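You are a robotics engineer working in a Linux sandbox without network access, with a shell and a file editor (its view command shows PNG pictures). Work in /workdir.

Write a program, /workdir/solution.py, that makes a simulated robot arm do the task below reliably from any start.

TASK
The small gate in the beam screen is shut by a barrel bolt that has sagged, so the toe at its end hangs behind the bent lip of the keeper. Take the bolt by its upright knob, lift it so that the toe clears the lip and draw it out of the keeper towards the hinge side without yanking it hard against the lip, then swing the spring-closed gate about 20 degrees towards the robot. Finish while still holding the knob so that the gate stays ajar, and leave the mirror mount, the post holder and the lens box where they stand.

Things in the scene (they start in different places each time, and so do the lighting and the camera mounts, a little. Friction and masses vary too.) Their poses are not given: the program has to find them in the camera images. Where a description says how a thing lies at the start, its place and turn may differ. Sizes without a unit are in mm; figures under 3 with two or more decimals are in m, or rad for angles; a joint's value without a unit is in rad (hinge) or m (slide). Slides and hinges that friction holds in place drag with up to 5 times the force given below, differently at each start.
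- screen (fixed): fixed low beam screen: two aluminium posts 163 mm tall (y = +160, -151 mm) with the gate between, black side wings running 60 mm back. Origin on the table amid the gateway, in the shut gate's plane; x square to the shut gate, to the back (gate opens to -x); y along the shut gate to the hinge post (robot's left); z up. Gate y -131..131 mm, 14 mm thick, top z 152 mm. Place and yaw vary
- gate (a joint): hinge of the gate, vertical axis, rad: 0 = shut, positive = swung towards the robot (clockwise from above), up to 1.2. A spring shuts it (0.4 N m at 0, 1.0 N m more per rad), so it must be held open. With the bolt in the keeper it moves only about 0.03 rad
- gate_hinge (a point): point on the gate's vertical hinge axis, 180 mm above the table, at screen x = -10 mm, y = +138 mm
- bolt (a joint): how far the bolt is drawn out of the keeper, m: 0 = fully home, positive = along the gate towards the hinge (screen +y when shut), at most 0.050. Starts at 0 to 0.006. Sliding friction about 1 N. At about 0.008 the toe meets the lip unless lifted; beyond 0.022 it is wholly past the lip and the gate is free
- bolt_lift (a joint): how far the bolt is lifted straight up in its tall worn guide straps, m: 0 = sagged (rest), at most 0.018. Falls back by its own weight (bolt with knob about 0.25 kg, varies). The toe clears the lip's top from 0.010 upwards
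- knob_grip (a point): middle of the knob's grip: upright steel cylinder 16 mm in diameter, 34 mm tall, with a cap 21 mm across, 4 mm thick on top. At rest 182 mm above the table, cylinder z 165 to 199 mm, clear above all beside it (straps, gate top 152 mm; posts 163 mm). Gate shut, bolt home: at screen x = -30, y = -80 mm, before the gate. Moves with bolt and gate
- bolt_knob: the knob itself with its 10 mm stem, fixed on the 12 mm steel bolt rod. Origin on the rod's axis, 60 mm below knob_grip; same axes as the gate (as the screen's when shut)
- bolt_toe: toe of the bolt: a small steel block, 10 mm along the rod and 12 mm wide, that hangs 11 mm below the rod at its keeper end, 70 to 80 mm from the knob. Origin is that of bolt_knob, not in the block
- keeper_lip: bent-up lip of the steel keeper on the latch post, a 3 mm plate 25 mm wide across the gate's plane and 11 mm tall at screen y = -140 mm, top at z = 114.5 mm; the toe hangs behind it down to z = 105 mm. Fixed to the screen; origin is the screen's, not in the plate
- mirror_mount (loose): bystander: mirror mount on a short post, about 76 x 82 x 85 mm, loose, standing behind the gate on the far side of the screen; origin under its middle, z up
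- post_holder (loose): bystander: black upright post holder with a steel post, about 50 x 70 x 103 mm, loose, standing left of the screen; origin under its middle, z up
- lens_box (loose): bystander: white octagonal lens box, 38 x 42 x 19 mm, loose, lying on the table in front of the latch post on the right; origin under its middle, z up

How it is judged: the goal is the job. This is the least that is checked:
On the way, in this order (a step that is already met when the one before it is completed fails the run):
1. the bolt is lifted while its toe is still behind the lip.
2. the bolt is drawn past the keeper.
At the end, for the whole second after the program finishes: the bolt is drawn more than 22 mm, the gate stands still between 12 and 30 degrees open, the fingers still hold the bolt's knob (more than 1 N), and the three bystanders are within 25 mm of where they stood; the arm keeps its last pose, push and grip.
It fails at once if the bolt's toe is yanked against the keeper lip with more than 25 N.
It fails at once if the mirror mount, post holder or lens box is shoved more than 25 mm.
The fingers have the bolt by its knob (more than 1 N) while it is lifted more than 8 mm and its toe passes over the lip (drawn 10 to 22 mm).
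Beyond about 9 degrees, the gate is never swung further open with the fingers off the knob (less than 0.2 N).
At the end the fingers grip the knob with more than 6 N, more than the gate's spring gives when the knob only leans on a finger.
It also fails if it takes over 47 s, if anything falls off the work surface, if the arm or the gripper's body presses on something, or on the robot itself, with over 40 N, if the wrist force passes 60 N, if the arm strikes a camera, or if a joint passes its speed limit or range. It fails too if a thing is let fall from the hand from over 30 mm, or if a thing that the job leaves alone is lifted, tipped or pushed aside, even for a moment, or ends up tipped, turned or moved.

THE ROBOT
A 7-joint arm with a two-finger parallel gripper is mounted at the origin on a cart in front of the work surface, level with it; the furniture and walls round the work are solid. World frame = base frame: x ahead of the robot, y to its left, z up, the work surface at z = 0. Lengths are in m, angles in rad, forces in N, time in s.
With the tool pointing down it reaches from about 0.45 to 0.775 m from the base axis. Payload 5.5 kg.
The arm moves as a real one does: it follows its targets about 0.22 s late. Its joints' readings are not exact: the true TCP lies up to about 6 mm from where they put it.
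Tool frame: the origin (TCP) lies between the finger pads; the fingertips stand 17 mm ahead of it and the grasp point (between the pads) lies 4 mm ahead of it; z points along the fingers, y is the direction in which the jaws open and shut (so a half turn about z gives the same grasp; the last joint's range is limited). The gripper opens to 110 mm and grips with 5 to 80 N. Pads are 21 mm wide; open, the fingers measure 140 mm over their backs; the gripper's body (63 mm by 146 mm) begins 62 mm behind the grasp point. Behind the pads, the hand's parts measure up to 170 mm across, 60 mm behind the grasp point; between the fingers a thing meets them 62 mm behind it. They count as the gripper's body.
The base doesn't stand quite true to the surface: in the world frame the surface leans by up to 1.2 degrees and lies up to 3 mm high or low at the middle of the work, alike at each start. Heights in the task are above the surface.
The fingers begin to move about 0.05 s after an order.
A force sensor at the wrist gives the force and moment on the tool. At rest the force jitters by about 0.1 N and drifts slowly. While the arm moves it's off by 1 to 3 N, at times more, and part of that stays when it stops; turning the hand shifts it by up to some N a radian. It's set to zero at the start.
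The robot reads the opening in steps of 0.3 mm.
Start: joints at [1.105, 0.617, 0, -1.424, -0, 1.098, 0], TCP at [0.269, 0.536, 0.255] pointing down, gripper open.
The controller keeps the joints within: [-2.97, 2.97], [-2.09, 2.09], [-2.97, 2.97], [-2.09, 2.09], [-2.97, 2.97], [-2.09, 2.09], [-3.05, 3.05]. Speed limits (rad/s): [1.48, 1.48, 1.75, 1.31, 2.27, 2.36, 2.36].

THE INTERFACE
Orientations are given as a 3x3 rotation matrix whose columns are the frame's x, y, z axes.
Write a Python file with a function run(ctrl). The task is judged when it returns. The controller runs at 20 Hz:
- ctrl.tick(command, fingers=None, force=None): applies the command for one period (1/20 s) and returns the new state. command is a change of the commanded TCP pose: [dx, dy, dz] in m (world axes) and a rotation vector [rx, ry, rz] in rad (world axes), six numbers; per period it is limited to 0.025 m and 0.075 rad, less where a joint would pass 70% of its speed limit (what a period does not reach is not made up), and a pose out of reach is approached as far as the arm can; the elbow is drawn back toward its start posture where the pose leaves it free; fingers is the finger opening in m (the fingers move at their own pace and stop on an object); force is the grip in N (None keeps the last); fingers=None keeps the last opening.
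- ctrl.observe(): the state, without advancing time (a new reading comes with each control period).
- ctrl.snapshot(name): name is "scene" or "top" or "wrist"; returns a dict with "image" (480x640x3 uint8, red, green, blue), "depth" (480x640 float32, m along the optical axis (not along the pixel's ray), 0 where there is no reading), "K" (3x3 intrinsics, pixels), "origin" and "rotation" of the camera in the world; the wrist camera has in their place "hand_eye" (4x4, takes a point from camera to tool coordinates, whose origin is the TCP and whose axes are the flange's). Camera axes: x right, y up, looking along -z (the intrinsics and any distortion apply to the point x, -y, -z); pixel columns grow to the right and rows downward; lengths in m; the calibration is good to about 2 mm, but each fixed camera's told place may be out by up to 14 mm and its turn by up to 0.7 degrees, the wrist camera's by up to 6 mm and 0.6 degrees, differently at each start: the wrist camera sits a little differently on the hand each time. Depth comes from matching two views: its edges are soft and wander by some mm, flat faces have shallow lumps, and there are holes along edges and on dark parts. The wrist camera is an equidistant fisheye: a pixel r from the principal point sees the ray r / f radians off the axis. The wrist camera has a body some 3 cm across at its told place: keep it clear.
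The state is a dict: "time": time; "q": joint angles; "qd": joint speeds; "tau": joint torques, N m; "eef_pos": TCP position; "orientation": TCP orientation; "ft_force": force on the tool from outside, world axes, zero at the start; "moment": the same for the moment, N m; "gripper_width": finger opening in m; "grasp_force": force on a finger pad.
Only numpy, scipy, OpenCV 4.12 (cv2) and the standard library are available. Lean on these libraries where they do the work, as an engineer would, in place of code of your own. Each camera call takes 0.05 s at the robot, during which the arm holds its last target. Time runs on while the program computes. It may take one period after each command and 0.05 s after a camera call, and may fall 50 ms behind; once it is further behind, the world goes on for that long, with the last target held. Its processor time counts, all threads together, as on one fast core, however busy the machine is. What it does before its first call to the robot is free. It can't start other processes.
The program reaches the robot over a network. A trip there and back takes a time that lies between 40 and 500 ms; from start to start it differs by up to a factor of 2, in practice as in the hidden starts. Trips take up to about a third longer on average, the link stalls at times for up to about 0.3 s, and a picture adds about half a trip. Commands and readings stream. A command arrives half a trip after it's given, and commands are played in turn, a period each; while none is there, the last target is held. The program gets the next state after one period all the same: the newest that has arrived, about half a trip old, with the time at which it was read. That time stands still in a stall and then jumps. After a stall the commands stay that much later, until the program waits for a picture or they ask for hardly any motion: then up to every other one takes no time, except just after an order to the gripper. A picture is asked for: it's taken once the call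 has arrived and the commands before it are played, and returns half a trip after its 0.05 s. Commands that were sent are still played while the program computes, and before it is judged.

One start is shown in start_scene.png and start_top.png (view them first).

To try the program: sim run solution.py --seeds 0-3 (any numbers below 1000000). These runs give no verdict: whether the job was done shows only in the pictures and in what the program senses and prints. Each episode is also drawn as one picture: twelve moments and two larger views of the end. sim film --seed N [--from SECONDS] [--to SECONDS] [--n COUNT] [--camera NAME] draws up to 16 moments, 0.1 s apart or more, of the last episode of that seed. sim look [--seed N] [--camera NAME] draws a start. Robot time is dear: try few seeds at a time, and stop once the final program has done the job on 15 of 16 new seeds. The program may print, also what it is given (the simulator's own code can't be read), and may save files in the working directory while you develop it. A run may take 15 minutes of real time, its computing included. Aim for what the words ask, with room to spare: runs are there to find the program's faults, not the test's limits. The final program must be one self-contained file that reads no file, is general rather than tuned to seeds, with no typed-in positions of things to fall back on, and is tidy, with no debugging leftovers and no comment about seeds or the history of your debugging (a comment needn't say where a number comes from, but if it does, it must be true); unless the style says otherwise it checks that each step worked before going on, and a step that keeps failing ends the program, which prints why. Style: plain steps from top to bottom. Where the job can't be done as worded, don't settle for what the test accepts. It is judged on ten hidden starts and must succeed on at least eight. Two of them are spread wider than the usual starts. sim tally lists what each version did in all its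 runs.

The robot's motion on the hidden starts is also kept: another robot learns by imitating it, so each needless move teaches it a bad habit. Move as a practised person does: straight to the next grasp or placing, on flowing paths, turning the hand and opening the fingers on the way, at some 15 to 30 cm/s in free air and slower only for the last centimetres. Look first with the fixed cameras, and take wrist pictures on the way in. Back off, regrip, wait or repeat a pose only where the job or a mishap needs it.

View /workdir/start_scene.png

View /workdir/start_top.png

```bash
cd /workdir; ls -la; sim --help; sim run --help; sim look --help; sim film --help; nproc; python -V; python -c "import matplotlib; print(matplotlib.__version__)"
```

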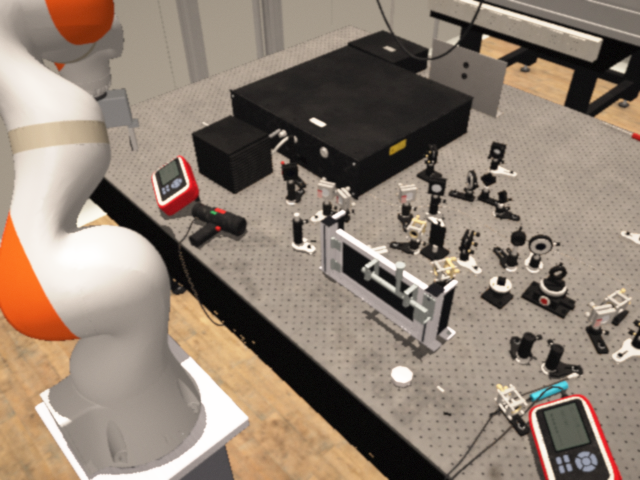

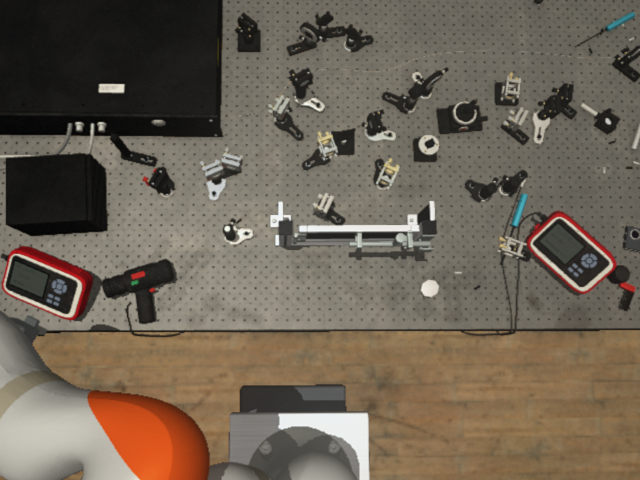

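```text
total 892
drwxr-xr-x  3 agent agent   4096 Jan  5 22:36 .
drwxr-xr-x 23 root  root    4096 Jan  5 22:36 ..
drwxr-xr-x  2 agent agent   4096 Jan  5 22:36 pics
-rw-r--r--  1 agent agent 465427 Jan  1  1970 start_scene.png
-rw-r--r--  1 agent agent 431106 Jan  1  1970 start_top.png
usage: sim [-h] {run,look,film,tally} ...

positional arguments:
  {run,look,film,tally}

options:
  -h, --help            show this help message and exit
usage: sim run [-h] [--seeds SEEDS] [--film] program

positional arguments:
  program

options:
  -h, --help     show this help message and exit
  --seeds SEEDS
  --film
usage: sim look [-h] [--seed SEED] [--camera CAMERA]

options:
  -h, --help       show this help message and exit
  --seed SEED
  --camera CAMERA
usage: sim film [-h] [--seed SEED] [--from START] [--to STOP] [--n N]
                [--camera CAMERA]

options:
  -h, --help       show this help message and exit
  --seed SEED
  --from START
  --to STOP
  --n N
  --camera CAMERA
4
Python 3.13.15
Traceback (most recent call last):
  File "<string>", line 1, in <module>
    import matplotlib; print(matplotlib.__version__)
    ^^^^^^^^^^^^^^^^^
ModuleNotFoundError: No module named 'matplotlib'
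```

```bash
cd /workdir; mkdir -p data; cat > probe.py <<'E'
import numpy as np, pickle, os, time
def run(ctrl):
    d={}
    s=ctrl.observe(); print(s)
    for n in ("top","scene","wrist"):
        d[n]=ctrl.snapshot(n); print(n,ctrl.observe()['time'])
    d['s']=s
    for n in ("top","scene","wrist"):
        print({k:np.round(v,4).tolist() for k,v in d[n].items() if k not in('image','depth')})
    f='data/p_%d.pkl'%(int(d['top']['image'].sum())%100000)
    print(f)
    pickle.dump(d,open(f,'wb'))
E
time sim run probe.py --seeds 0-5; ls data pics
```

```text
seed 0: ran (2.17 s)
  peaks (forces smoothed over 0.04 s; joint_speed as a share of its limit): {'wrist_N': 0.03, 'joint_speed': 0.0}
  printed:
    {'time': 0.0, 'q': array([ 1.10499898e+00,  6.17299689e-01,  2.09728867e-06, -1.42439919e+00,
           -6.37706692e-08,  1.09829608e+00,  2.09072553e-06]), 'qd': array([-0.00376978, -0.00174864, -0.00316421, -0.00036833,  0.00176467,
            0.00587387,  0.00051607]), 'tau': array([-2.92467149e-01, -5.98922298e+01, -6.09640514e-01,  2.48910557e+01,
           -6.63897729e-01, -3.44989964e-02,  6.39921595e-02]), 'eef_pos': array([0.26948032, 0.53607901, 0.2545107 ]), 'orientation': array([[-4.49135088e-01, -8.93463575e-01,  7.16546683e-04],
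           [-8.93462434e-01,  4.49135659e-01,  1.42800698e-03],
           [-1.59769889e-03,  1.16049529e-06, -9.99998724e-01]]), 'ft_force': array([0., 0., 0.]), 'moment': array([-0.00321745, -0.00208117, -0.00483956]), 'grasp_force': 0.0, 'gripper_width': 0.11054399999999999}
    top 0.2083
    scene 0.525
    wrist 0.7917
    {'K': [[633.0587, 0.0, 310.1438], [0.0, 633.0587, 246.7706], [0.0, 0.0, 1.0]], 'origin': [0.3188, 0.0864, 1.4697], 'rotation': [[-0.0024, 0.9869, -0.1614], [-0.998, 0.0078, 0.0627], [0.0631, 0.1612, 0.9849]]}
    {'K': [[569.4125, 0.0, 328.9236], [0.0, 569.4125, 253.7245], [0.0, 0.0, 1.0]], 'origin': [-0.1547, -0.733, 0.9756], 'rotation': [[0.7076, 0.4823, -0.5164], [-0.7058, 0.4488, -0.548], [-0.0325, 0.7523, 0.658]]}
    {'K': [[393.7078, 0.0, 321.257], [0.0, 393.7078, 229.4303], [0.0, 0.0, 1.0]], 'hand_eye': [[0.0005, -0.9573, -0.289, -0.0737], [-1.0, -0.0007, 0.0005, 0.0042], [-0.0007, 0.289, -0.9573, -0.121], [0.0, 0.0, 0.0, 1.0]]}
    data/p_94509.pkl
seed 1: ran (2.09 s)
  peaks (forces smoothed over 0.04 s; joint_speed as a share of its limit): {'wrist_N': 0.03, 'joint_speed': 0.0}
  printed:
    {'time': 0.0, 'q': array([ 1.10500028e+00,  6.17300877e-01,  2.89346954e-07, -1.42440048e+00,
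            3.02445736e-07,  1.09829951e+00, -4.71699106e-07]), 'qd': array([-0.00322527, -0.00036577,  0.00394002,  0.00285298,  0.00223208,
            0.00304743,  0.00158287]), 'tau': array([-2.83135186e-01, -5.98227912e+01, -5.76258815e-01,  2.49737147e+01,
           -6.02042644e-01, -7.82968276e-03,  6.29049367e-02]), 'eef_pos': array([0.26947971, 0.53607751, 0.25450953]), 'orientation': array([[-4.49133109e-01, -8.93464571e-01,  7.14537316e-04],
           [-8.93463439e-01,  4.49133677e-01,  1.42240511e-03],
           [-1.59179134e-03,  4.36260623e-07, -9.99998733e-01]]), 'ft_force': array([0., 0., 0.]), 'moment': array([ 0.00477573, -0.01092664,  0.00323276]), 'grasp_force': 0.0, 'gripper_width': 0.11054399999999999}
    top 0.1917
    scene 0.4583
    wrist 0.7083
    {'K': [[633.0587, 0.0, 310.1438], [0.0, 633.0587, 246.7706], [0.0, 0.0, 1.0]], 'origin': [0.3086, 0.0787, 1.459], 'rotation': [[-0.0182, 0.9901, -0.1391], [-0.998, -0.0097, 0.0618], [0.0598, 0.1399, 0.9884]]}
    {'K': [[569.4125, 0.0, 328.9236], [0.0, 569.4125, 253.7245], [0.0, 0.0, 1.0]], 'origin': [-0.1351, -0.7123, 0.9703], 'rotation': [[0.7179, 0.4566, -0.5256], [-0.6962, 0.4649, -0.547], [-0.0054, 0.7585, 0.6516]]}
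    {'K': [[393.7078, 0.0, 321.257], [0.0, 393.7078, 229.4303], [0.0, 0.0, 1.0]], 'hand_eye': [[0.0005, -0.9573, -0.289, -0.0737], [-1.0, -0.0007, 0.0005, 0.0041], [-0.0007, 0.289, -0.9573, -0.121], [0.0, 0.0, 0.0, 1.0]]}
    data/p_68102.pkl
seed 2: ran (2.08 s)
  peaks (forces smoothed over 0.04 s; joint_speed as a share of its limit): {'wrist_N': 0.03, 'joint_speed': 0.0}
  printed:
    {'time': 0.0, 'q': array([ 1.10500202e+00,  6.17300922e-01,  1.12313747e-06, -1.42439931e+00,
           -1.10800380e-06,  1.09830055e+00,  3.92272350e-07]), 'qd': array([ 0.00227506,  0.00111991,  0.00215114, -0.00308298,  0.00177241,
            0.00114746,  0.00043184]), 'tau': array([-2.93719849e-01, -5.98865280e+01, -6.80040396e-01,  2.48902983e+01,
           -6.44874264e-01, -2.97862928e-02, -1.11167391e-02]), 'eef_pos': array([0.26947877, 0.53607825, 0.25450992]), 'orientation': array([[-4.49131141e-01, -8.93465560e-01,  7.15262992e-04],
           [-8.93464428e-01,  4.49131711e-01,  1.42213557e-03],
           [-1.59187644e-03, -3.36669858e-07, -9.99998733e-01]]), 'ft_force': array([0., 0., 0.]), 'moment': array([ 0.00120275,  0.00627483, -0.00341751]), 'grasp_force': 0.0, 'gripper_width': 0.11054399999999999}
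    top 0.1917
    scene 0.4583
    wrist 0.7083
    {'K': [[633.0587, 0.0, 310.1438], [0.0, 633.0587, 246.7706], [0.0, 0.0, 1.0]], 'origin': [0.3022, 0.0676, 1.4969], 'rotation': [[-0.0301, 0.9864, -0.1616], [-0.9982, -0.0215, 0.0551], [0.0509, 0.1629, 0.9853]]}
    {'K': [[569.4125, 0.0, 328.9236], [0.0, 569.4125, 253.7245], [0.0, 0.0, 1.0]], 'origin': [-0.1619, -0.7269, 0.9763], 'rotation': [[0.7213, 0.4567, -0.5207], [-0.6926, 0.4727, -0.5448], [-0.0027, 0.7536, 0.6573]]}
    {'K': [[393.7078, 0.0, 321.257], [0.0, 393.7078, 229.4303], [0.0, 0.0, 1.0]], 'hand_eye': [[0.0005, -0.9573, -0.289, -0.0737], [-1.0, -0.0007, 0.0005, 0.0041], [-0.0007, 0.289, -0.9573, -0.121], [0.0, 0.0, 0.0, 1.0]]}
    data/p_37448.pkl
seed 3: ran (2.29 s)
  peaks (forces smoothed over 0.04 s; joint_speed as a share of its limit): {'wrist_N': 0.03, 'joint_speed': 0.0}
  printed:
    {'time': 0.0, 'q': array([ 1.10500076e+00,  6.17300689e-01, -1.71696787e-07, -1.42439946e+00,
            2.04725943e-06,  1.09829882e+00,  8.01063415e-07]), 'qd': array([ 3.31372610e-04,  1.85481377e-03, -8.15197455e-04, -2.21599930e-03,
           -3.16108109e-05, -2.04467459e-03, -5.37483564e-05]), 'tau': array([-2.23221501e-01, -5.98568753e+01, -6.43787232e-01,  2.48268833e+01,
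           -6.46679543e-01,  1.05176530e-02,  7.73970838e-02]), 'eef_pos': array([0.2694796, 0.5360783, 0.25451  ]), 'orientation': array([[-4.49134854e-01, -8.93463694e-01,  7.14238210e-04],
           [-8.93462558e-01,  4.49135422e-01,  1.42467550e-03],
           [-1.59368552e-03,  1.72632518e-06, -9.99998730e-01]]), 'ft_force': array([0., 0., 0.]), 'moment': array([-0.00317845, -0.00441862, -0.00675684]), 'grasp_force': 0.0, 'gripper_width': 0.11054399999999999}
    top 0.2333
    scene 0.5583
    wrist 0.8917
    {'K': [[633.0587, 0.0, 310.1438], [0.0, 633.0587, 246.7706], [0.0, 0.0, 1.0]], 'origin': [0.3165, 0.0676, 1.49], 'rotation': [[-0.0114, 0.9892, -0.1459], [-0.9981, -0.0023, 0.0623], [0.0613, 0.1464, 0.9873]]}
    {'K': [[569.4125, 0.0, 328.9236], [0.0, 569.4125, 253.7245], [0.0, 0.0, 1.0]], 'origin': [-0.1497, -0.7133, 0.981], 'rotation': [[0.7442, 0.4257, -0.5147], [-0.6675, 0.5, -0.5517], [0.0225, 0.7541, 0.6563]]}
    {'K': [[393.7078, 0.0, 321.257], [0.0, 393.7078, 229.4303], [0.0, 0.0, 1.0]], 'hand_eye': [[0.0005, -0.9573, -0.289, -0.0737], [-1.0, -0.0007, 0.0005, 0.0041], [-0.0007, 0.289, -0.9573, -0.121], [0.0, 0.0, 0.0, 1.0]]}
    data/p_64051.pkl
seed 4: ran (2.61 s)
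  peaks (forces smoothed over 0.04 s; joint_speed as a share of its limit): {'wrist_N': 0.03, 'joint_speed': 0.0}
  printed:
    {'time': 0.0, 'q': array([ 1.10500058e+00,  6.17300932e-01,  7.57056886e-07, -1.42439842e+00,
            5.72873716e-07,  1.09829874e+00, -2.01219281e-06]), 'qd': array([-1.12275392e-03, -1.86004922e-03, -1.78984565e-03,  5.09857637e-04,
            1.39651471e-03, -5.24922473e-04, -6.34029295e-05]), 'tau': array([-2.68800577e-01, -5.99427250e+01, -6.69162375e-01,  2.49030325e+01,
           -6.78268055e-01,  6.16283013e-02, -2.79382479e-02]), 'eef_pos': array([0.26947976, 0.53607874, 0.25451023]), 'orientation': array([[-4.49131227e-01, -8.93465517e-01,  7.15327262e-04],
           [-8.93464380e-01,  4.49131797e-01,  1.42511791e-03],
           [-1.59456992e-03,  9.45524995e-07, -9.99998729e-01]]), 'ft_force': array([0., 0., 0.]), 'moment': array([ 0.01255028, -0.00901413,  0.01347756]), 'grasp_force': 0.0, 'gripper_width': 0.11054399999999999}
    top 0.3167
    scene 0.7167
    wrist 1.1833
    {'K': [[633.0587, 0.0, 310.1438], [0.0, 633.0587, 246.7706], [0.0, 0.0, 1.0]], 'origin': [0.3124, 0.0757, 1.4521], 'rotation': [[-0.0371, 0.9859, -0.163], [-0.9973, -0.0261, 0.0689], [0.0637, 0.1651, 0.9842]]}
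    {'K': [[569.4125, 0.0, 328.9236], [0.0, 569.4125, 253.7245], [0.0, 0.0, 1.0]], 'origin': [-0.144, -0.7048, 0.9992], 'rotation': [[0.7184, 0.4706, -0.5122], [-0.6956, 0.486, -0.5291], [-0.0001, 0.7365, 0.6765]]}
    {'K': [[393.7078, 0.0, 321.257], [0.0, 393.7078, 229.4303], [0.0, 0.0, 1.0]], 'hand_eye': [[0.0005, -0.9573, -0.289, -0.0737], [-1.0, -0.0007, 0.0005, 0.0042], [-0.0007, 0.289, -0.9573, -0.121], [0.0, 0.0, 0.0, 1.0]]}
    data/p_3711.pkl
seed 5: ran (2.54 s)
  peaks (forces smoothed over 0.04 s; joint_speed as a share of its limit): {'wrist_N': 0.03, 'joint_speed': 0.0}
  printed:
    {'time': 0.0, 'q': array([ 1.10500086e+00,  6.17299557e-01,  4.19965488e-07, -1.42440143e+00,
            8.19145083e-07,  1.09829711e+00, -2.40484274e-06]), 'qd': array([-0.00187254, -0.00350723,  0.00105196, -0.00042638,  0.00160972,
           -0.00447538, -0.00222231]), 'tau': array([-2.39837882e-01, -5.99595905e+01, -6.05520735e-01,  2.47949210e+01,
           -6.90798427e-01, -4.70312735e-02,  9.23290303e-02]), 'eef_pos': array([0.26947938, 0.53607807, 0.25450998]), 'orientation': array([[-4.49130972e-01, -8.93465645e-01,  7.15299863e-04],
           [-8.93464508e-01,  4.49131541e-01,  1.42511723e-03],
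           [-1.59455701e-03,  9.69244024e-07, -9.99998729e-01]]), 'ft_force': array([0., 0., 0.]), 'moment': array([-0.00106064,  0.00283901,  0.00455095]), 'grasp_force': 0.0, 'gripper_width': 0.11054399999999999}
    top 0.2917
    scene 0.7
    wrist 1.1167
    {'K': [[633.0587, 0.0, 310.1438], [0.0, 633.0587, 246.7706], [0.0, 0.0, 1.0]], 'origin': [0.2896, 0.0746, 1.4846], 'rotation': [[-0.0245, 0.9851, -0.1702], [-0.9978, -0.0135, 0.0652], [0.062, 0.1714, 0.9833]]}
    {'K': [[569.4125, 0.0, 328.9236], [0.0, 569.4125, 253.7245], [0.0, 0.0, 1.0]], 'origin': [-0.144, -0.7003, 0.9733], 'rotation': [[0.7067, 0.4637, -0.5343], [-0.7074, 0.4516, -0.5438], [-0.0109, 0.7622, 0.6472]]}
    {'K': [[393.7078, 0.0, 321.257], [0.0, 393.7078, 229.4303], [0.0, 0.0, 1.0]], 'hand_eye': [[0.0005, -0.9573, -0.289, -0.0737], [-1.0, -0.0007, 0.0005, 0.0041], [-0.0007, 0.289, -0.9573, -0.121], [0.0, 0.0, 0.0, 1.0]]}
    data/p_29639.pkl
6 run
data:
p_29639.pkl
p_3711.pkl
p_37448.pkl
p_64051.pkl
p_68102.pkl
p_94509.pkl

pics:

real	0m11.031s
user	0m0.018s
sys	0m0.007s
```

```bash
cd /workdir; i=0; for n in 94509 68102 37448 64051 3711 29639; do mv data/p_$n.pkl data/s$i.pkl; i=$((i+1)); done
cat > v.py <<'E'
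import numpy as np,cv2,pickle
def cloud(s):
    K=s['K'];d=s['depth'];v,u=np.mgrid[:480,:640]
    p=np.stack([(u-K[0,2])/K[0,0]*d,-(v-K[1,2])/K[1,1]*d,-d],-1)
    return p@np.array(s['rotation']).T+s['origin']
if __name__=="__main__":
  rows=[]
  for i in range(6):
    d=pickle.load(open(f'data/s{i}.pkl','rb'));r=[]
    for n,(x,y) in (('top',(230,170)),('scene',(270,200))):
        s=d[n];P=cloud(s)
        h=cv2.applyColorMap(np.clip(P[...,2]/0.22*255,0,255).astype(np.uint8),cv2.COLORMAP_JET);h[s['depth']==0]=0
        r+=[a[y:y+150,x:x+240] for a in (s['image'][...,::-1],h)]
    rows.append(np.hstack(r))
  cv2.imwrite('o.png',cv2.resize(np.vstack(rows),None,fx=2,fy=2,interpolation=cv2.INTER_NEAREST))
  cv2.imwrite('o2.png',d['wrist']['image'][...,::-1])
E
python v.py
```

View /workdir/o.png

View /workdir/o2.png

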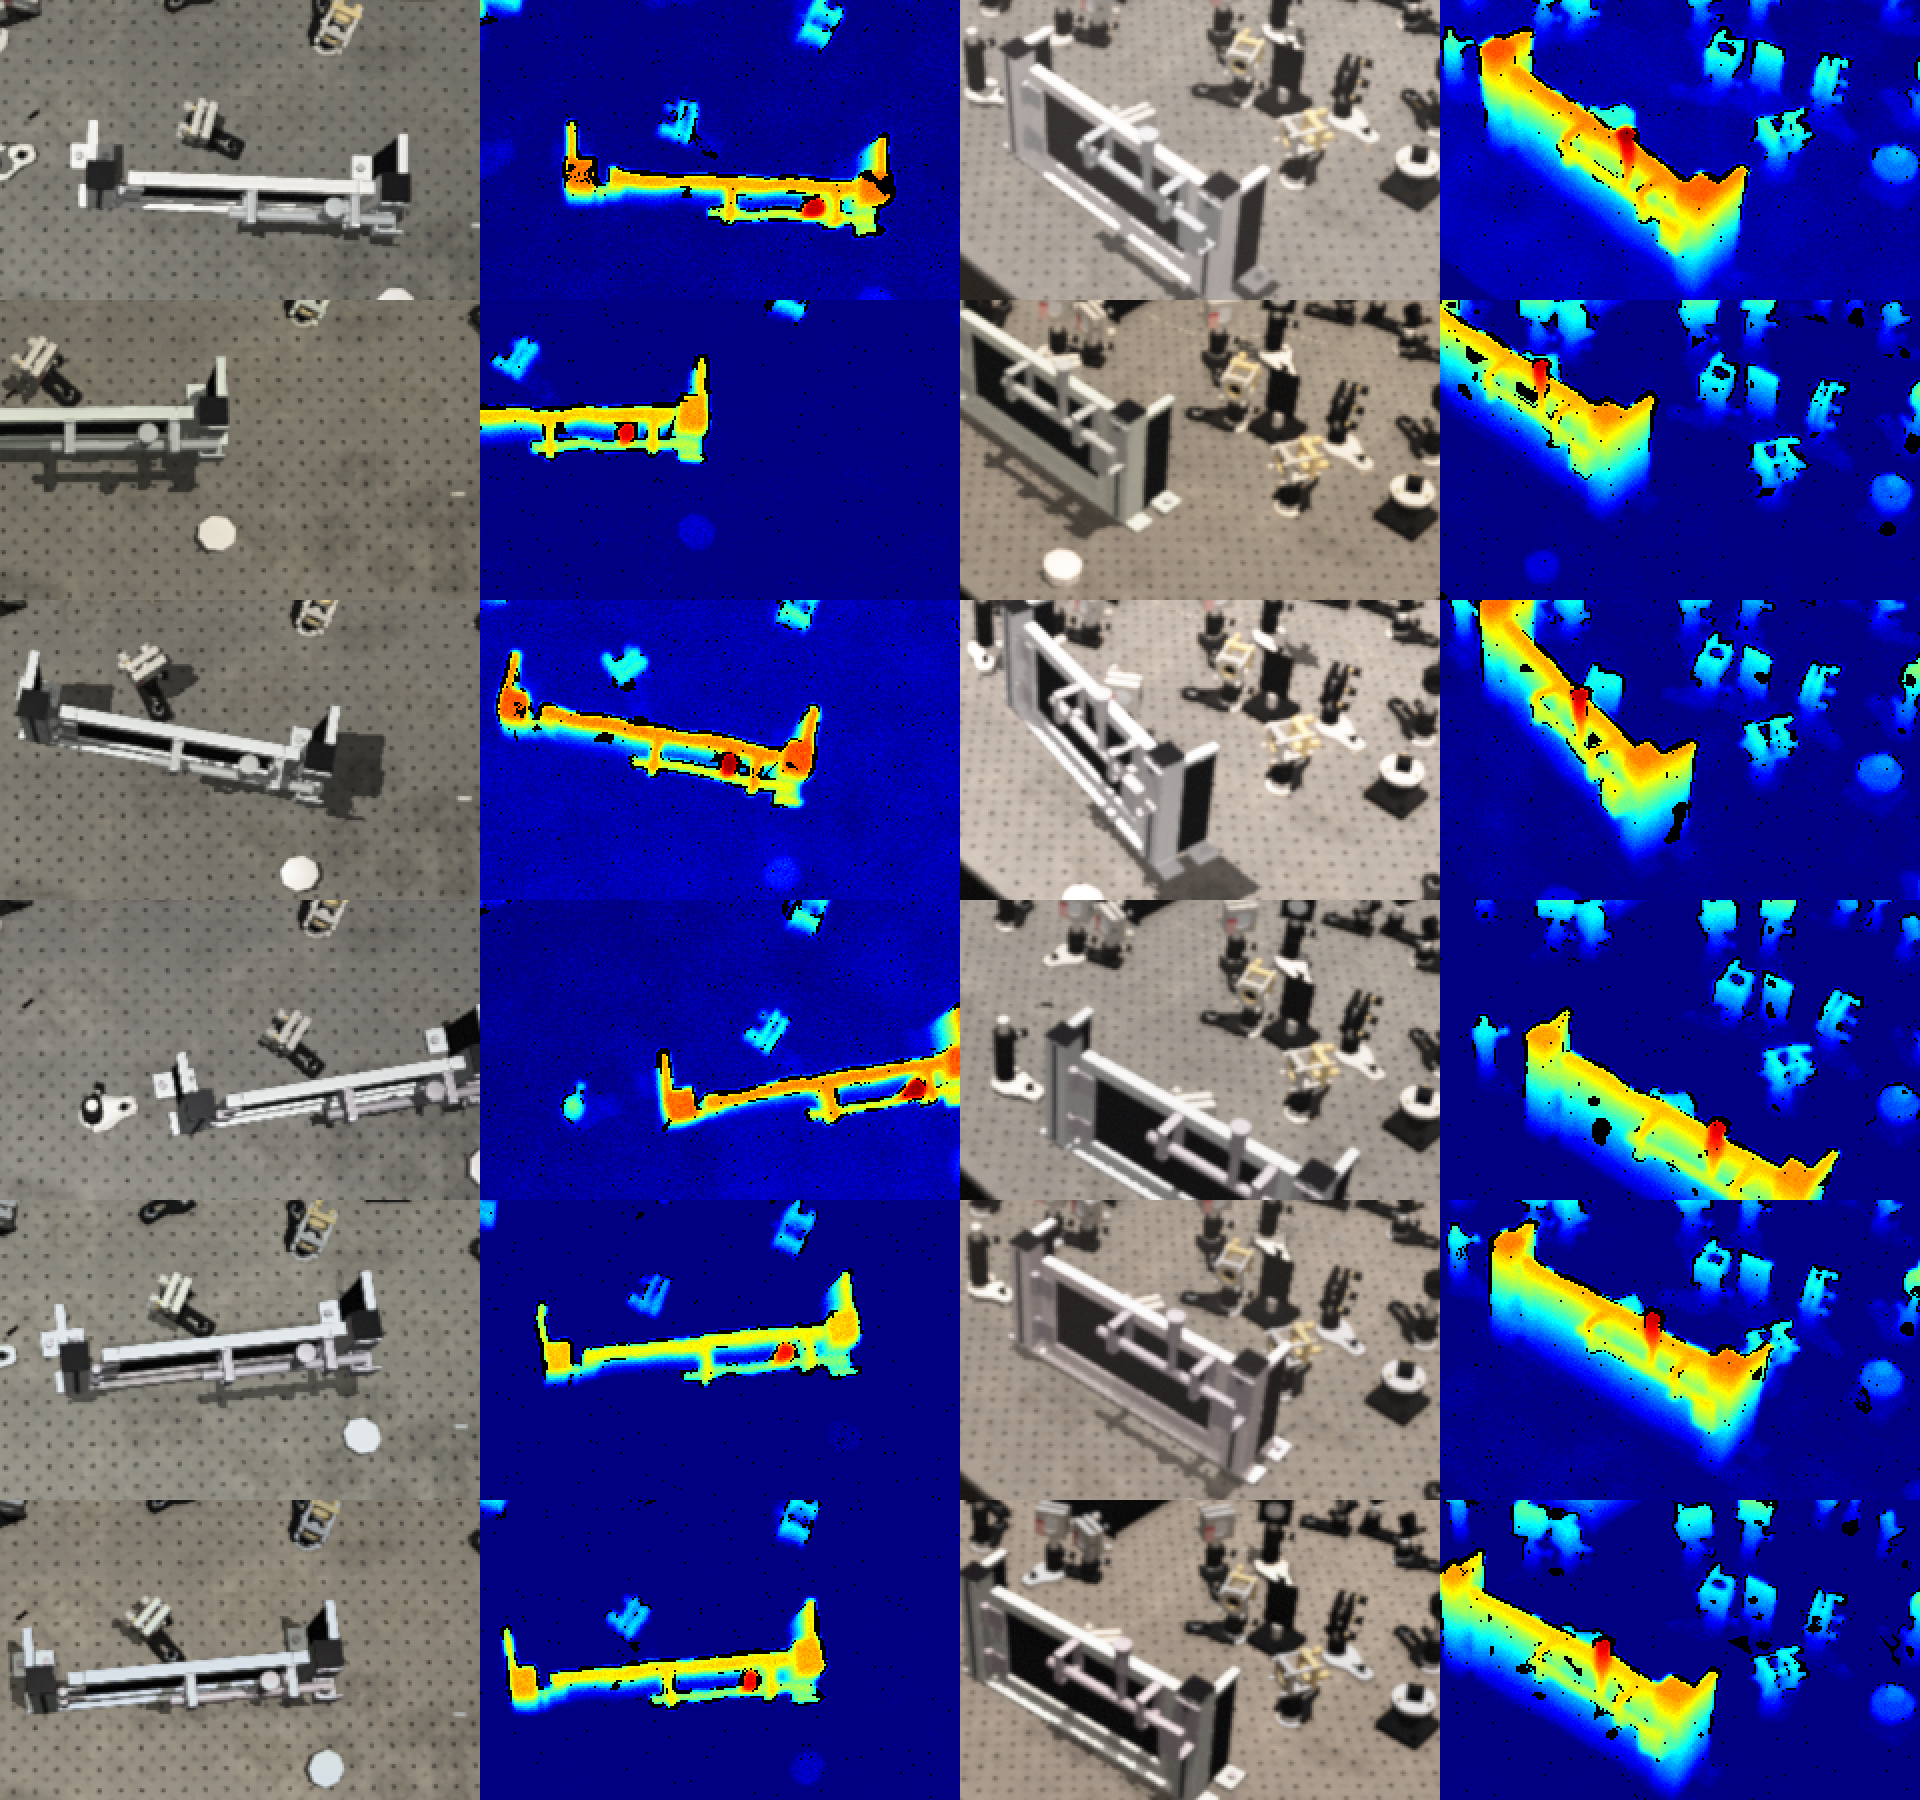

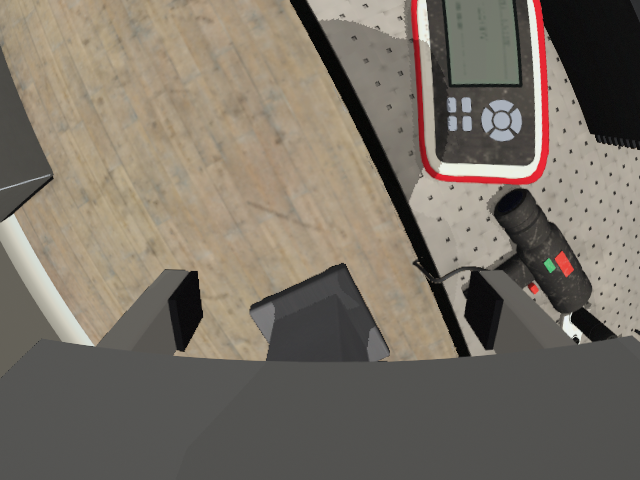

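```bash
cd /workdir; cat > v2.py <<'E'
import numpy as np,cv2,pickle
def wcloud(s):
    K=s['K'];d=s['depth'];v,u=np.mgrid[:480,:640]
    a=(u-K[0,2])/K[0,0];b=(v-K[1,2])/K[1,1];r=np.hypot(a,b)+1e-9;k=np.tan(r)/r
    p=np.stack([a*k*d,-b*k*d,-d],-1);H=np.array(s['hand_eye'])
    return p@H[:3,:3].T+H[:3,3]
def plot(P,i,j,r0,r1,col,sc=6000,W=480,H=360):
    im=np.full((H,W,3),255,np.uint8)
    for g in np.arange(-.2,.2,.01):
        cv2.line(im,(int((g-r0)*sc),0),(int((g-r0)*sc),H),(255,0,0) if abs(g)<1e-6 else (255,220,220));cv2.line(im,(0,int((g-r1)*sc)),(W,int((g-r1)*sc)),(255,0,0) if abs(g)<1e-6 else (255,220,220))
    u=((P[:,i]-r0)*sc).astype(int);v=((P[:,j]-r1)*sc).astype(int);m=(u>=0)&(u<W)&(v>=0)&(v<H)
    im[v[m],u[m]]=col[m];return im
if __name__=="__main__":
  rows=[]
  for i in range(4):
    s=pickle.load(open(f'data/s{i}.pkl','rb'))['wrist'];P=wcloud(s);m=(s['depth']>0)&(P[...,2]<0.04)
    h=cv2.applyColorMap(np.clip(s['depth']/0.25*255,0,255).astype(np.uint8),cv2.COLORMAP_JET);h[s['depth']==0]=0
    c=s['image'][m][:,::-1]
    rows.append(np.hstack([np.vstack([s['image'][220:400,:,::-1],h[220:400]]),plot(P[m],0,2,-.04,-.035,c),plot(P[m],1,2,.02,-.035,c),plot(P[m],1,2,-.1,-.035,c)]))
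  cv2.imwrite('o.png',np.vstack(rows))
E
python v2.py
cat > v3.py <<'E'
from v import *
rows=[]
for i in (0,3):
    d=pickle.load(open(f'data/s{i}.pkl','rb'));r=[]
    for n in ('top','scene'):
        s=d[n];P=cloud(s)
        h=cv2.applyColorMap(np.clip((P[...,2]+.03)/0.26*255,0,255).astype(np.uint8),cv2.COLORMAP_JET);h[s['depth']==0]=0
        r.append(h)
    rows.append(np.hstack(r))
cv2.imwrite('o2.png',np.vstack(rows))
E
python v3.py
```

View /workdir/o.png

View /workdir/o2.png

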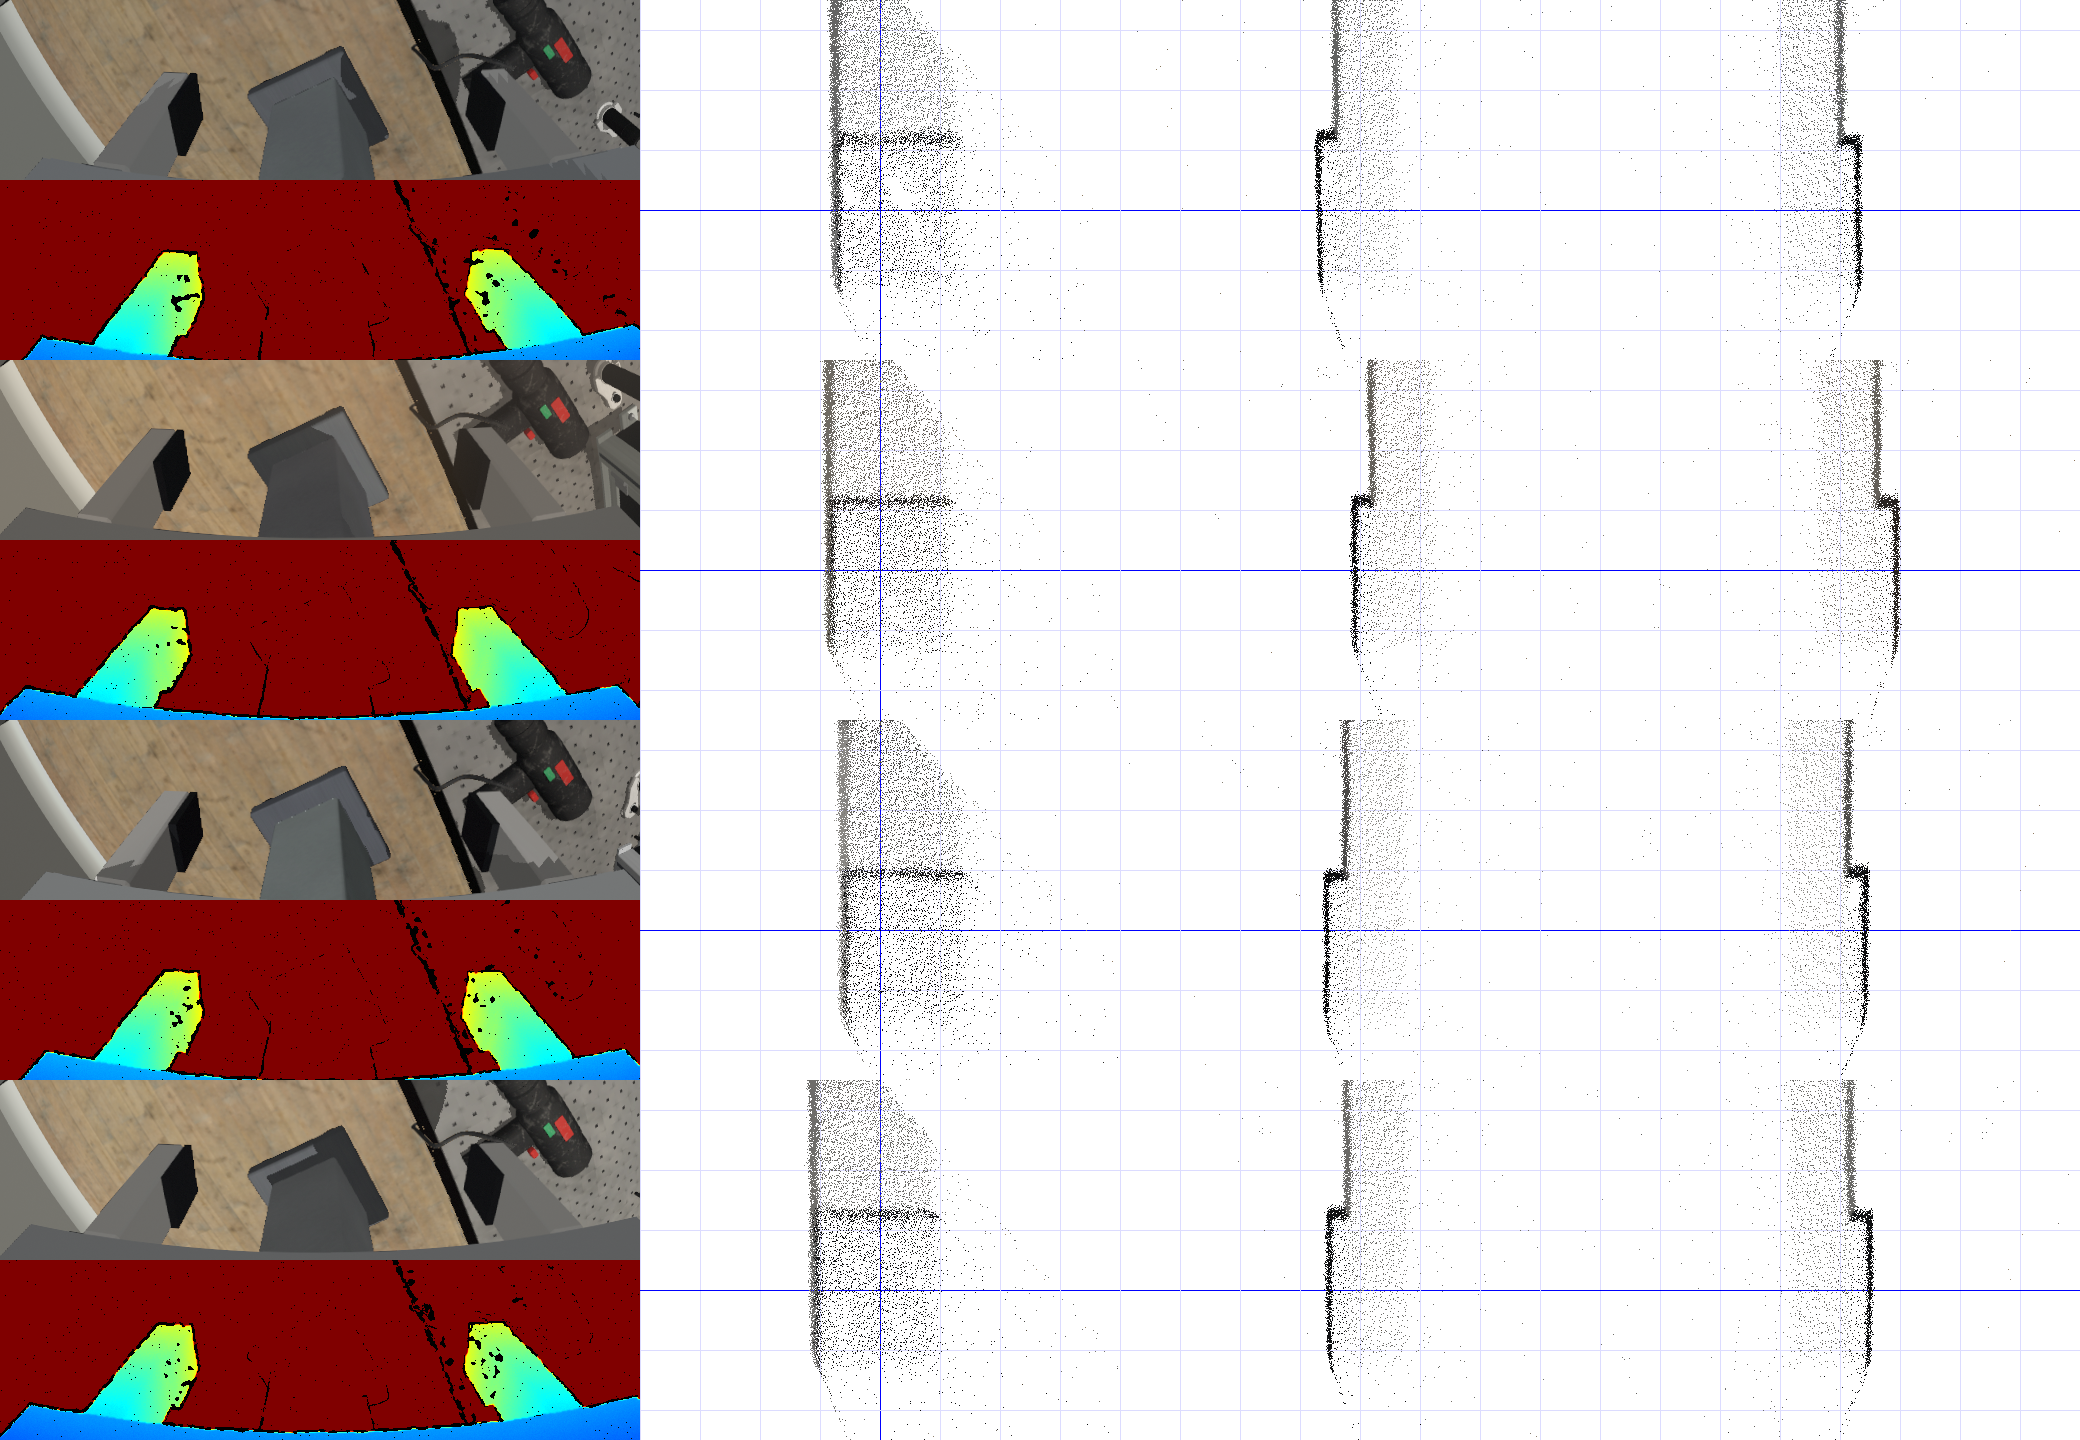

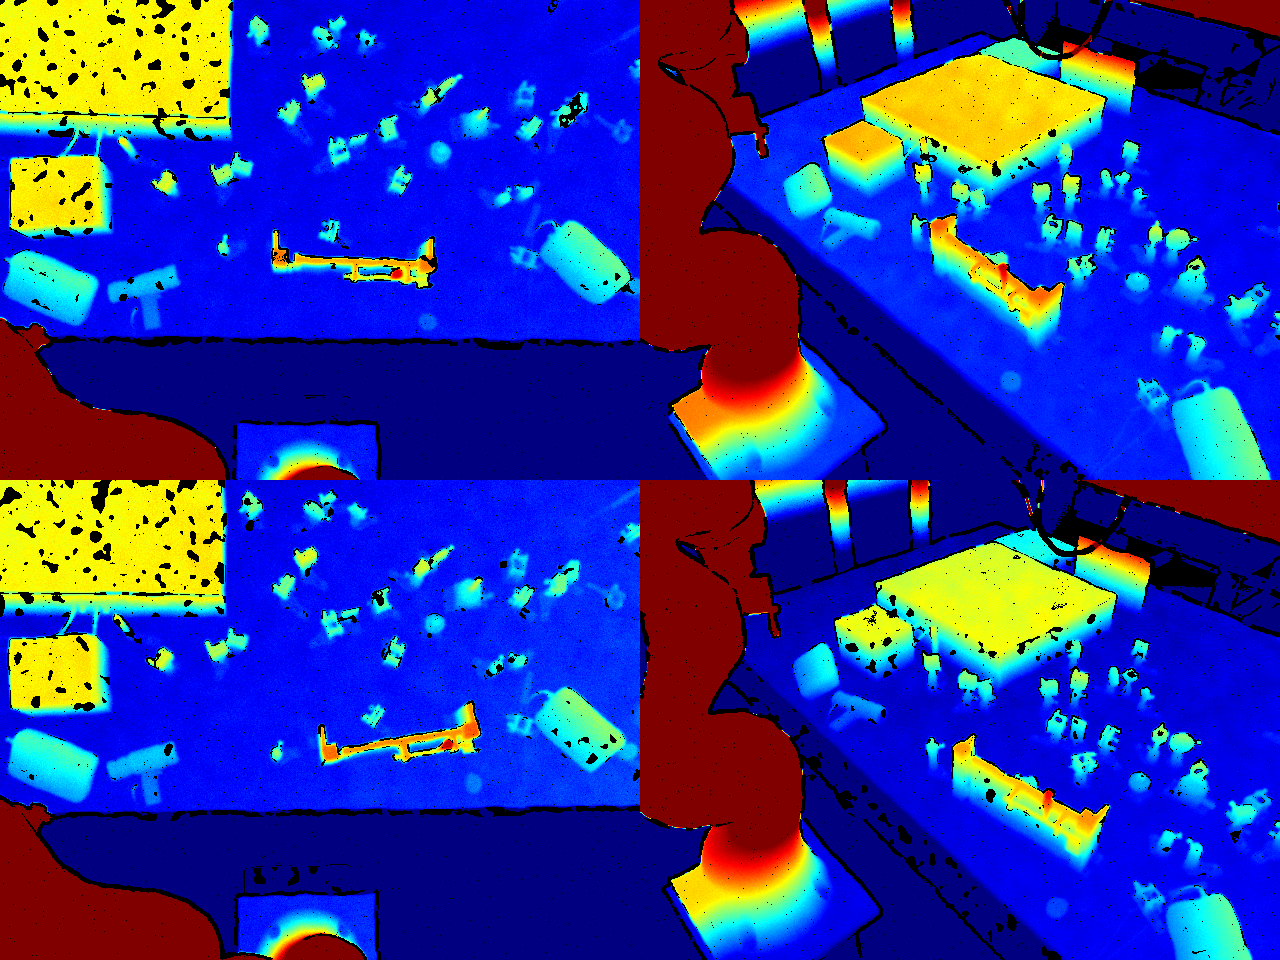

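```bash
cd /workdir; cat > per.py <<'E'
import cv2
import numpy as np
from scipy.spatial.transform import Rotation
GATE_TOP=0.152
KNOB=np.array([-0.030,-0.077,0.182])
def yaw_matrix(angle):
    return Rotation.from_euler("z", angle).as_matrix()

def camera_points(shot, fisheye=False):
    """The depth readings as points in the camera's frame."""
    K = np.asarray(shot["K"])
    rows, cols = np.nonzero(shot["depth"] > 0)
    depth = shot["depth"][rows, cols]
    x, y = (cols - K[0, 2]) / K[0, 0], (rows - K[1, 2]) / K[1, 1]
    if fisheye:
        angle = np.hypot(x, y) + 1e-9
        stretch = np.tan(angle) / angle
        x, y = x * stretch, y * stretch
    return np.column_stack([x * depth, -y * depth, -depth])

def heights_above_table(points):
    sample = points[::20]
    plane = np.zeros(3)
    for band in (0.05, 0.02, 0.01, 0.006):
        flat = sample[np.abs(sample[:, 2] - sample[:, :2] @ plane[:2] - plane[2]) < band]
        plane = np.linalg.lstsq(np.c_[flat[:, :2], np.ones(len(flat))], flat[:, 2], rcond=None)[0]
    return points[:, 2] - points[:, :2] @ plane[:2] - plane[2]

CELL=0.005
def screen_template(yaw):
    ticks = np.arange(-44, 45) * CELL
    wx, wy = np.meshgrid(ticks, ticks, indexing="ij")
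    x, y = np.cos(yaw) * wx + np.sin(yaw) * wy, np.cos(yaw) * wy - np.sin(yaw) * wx
    t=np.zeros(x.shape,np.float32)
    for x0,x1,y0,y1 in [(-.007,.007,-.131,.131),(-.015,.015,.145,.175),(-.015,.015,-.166,-.136),(0,.06,.165,.175),(0,.06,-.166,-.156),(-.04,-.02,-.087,-.067)]:
        t[(x>x0)&(x<x1)&(y>y0)&(y<y1)]=1
    return cv2.GaussianBlur(t,(0,0),1)

def match_screen(shot):
    points = camera_points(shot) @ np.transpose(shot["rotation"]) + shot["origin"]
    lo,hi=np.array([0.2,-0.55]),np.array([1.0,0.55])
    points=points[np.all((points[:,:2]>lo)&(points[:,:2]<hi),axis=1)]
    h=heights_above_table(points)
    cells=((points[(h>0.135)&(h<0.215),:2]-lo)/CELL).astype(int)
    grid=np.zeros(np.ceil((hi-lo)/CELL).astype(int),np.float32)
    grid[cells[:,0],cells[:,1]]=1
    grid=cv2.GaussianBlur(grid,(0,0),1)
    best=(-1,)
    for yaw in np.radians(np.arange(-40,41,2)):
        _,score,_,(c,r)=cv2.minMaxLoc(cv2.matchTemplate(grid,screen_template(yaw),cv2.TM_CCOEFF_NORMED))
        if score>best[0]: best=(score,lo+(np.array([r,c])+44.5)*CELL,yaw)
    return best,grid
if __name__=="__main__":
    import pickle,time
    G=[]
    for i in range(6):
        d=pickle.load(open(f'data/s{i}.pkl','rb'));g=[]
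        for n in('top','scene'):
            t=time.process_time();(s,o,y),gr=match_screen(d[n]);g.append(gr)
            print(i,n,round(s,2),o.round(3),np.degrees(y).round(1),(o+(yaw_matrix(y)@KNOB)[:2]).round(3),round(time.process_time()-t,3))
        G.append(np.vstack(g))
    cv2.imwrite('o.png',cv2.resize(np.hstack(G)*255,None,fx=1.5,fy=1.5).astype(np.uint8))
E
python per.py
```

View /workdir/o.png

```text
0 top 0.89 [ 0.502 -0.093] -2.0 [ 0.47  -0.168] 0.27
0 scene 0.86 [ 0.492 -0.098] -2.0 [ 0.46  -0.173] 0.16
1 top 1.0 [ 0.772 -0.318] -22.0 [ 0.716 -0.378] 0.176
1 scene 0.84 [0.548 0.078] 0.0 [0.518 0.001] 0.175
2 top 0.94 [ 0.542 -0.028] -12.0 [ 0.497 -0.097] 0.16
2 scene 0.85 [ 0.522 -0.018] -12.0 [ 0.477 -0.087] 0.146
3 top 1.0 [ 0.758 -0.113] 18.0 [ 0.753 -0.195] 0.157
3 scene 1.0 [ 0.772 -0.068] -34.0 [ 0.705 -0.115] 0.159
4 top 0.91 [ 0.542 -0.088] 4.0 [ 0.518 -0.166] 0.147
4 scene 0.85 [ 0.542 -0.083] 6.0 [ 0.521 -0.162] 0.159
5 top 0.91 [ 0.508 -0.047] 4.0 [ 0.483 -0.126] 0.174
5 scene 0.86 [ 0.508 -0.042] 4.0 [ 0.483 -0.121] 0.147
```

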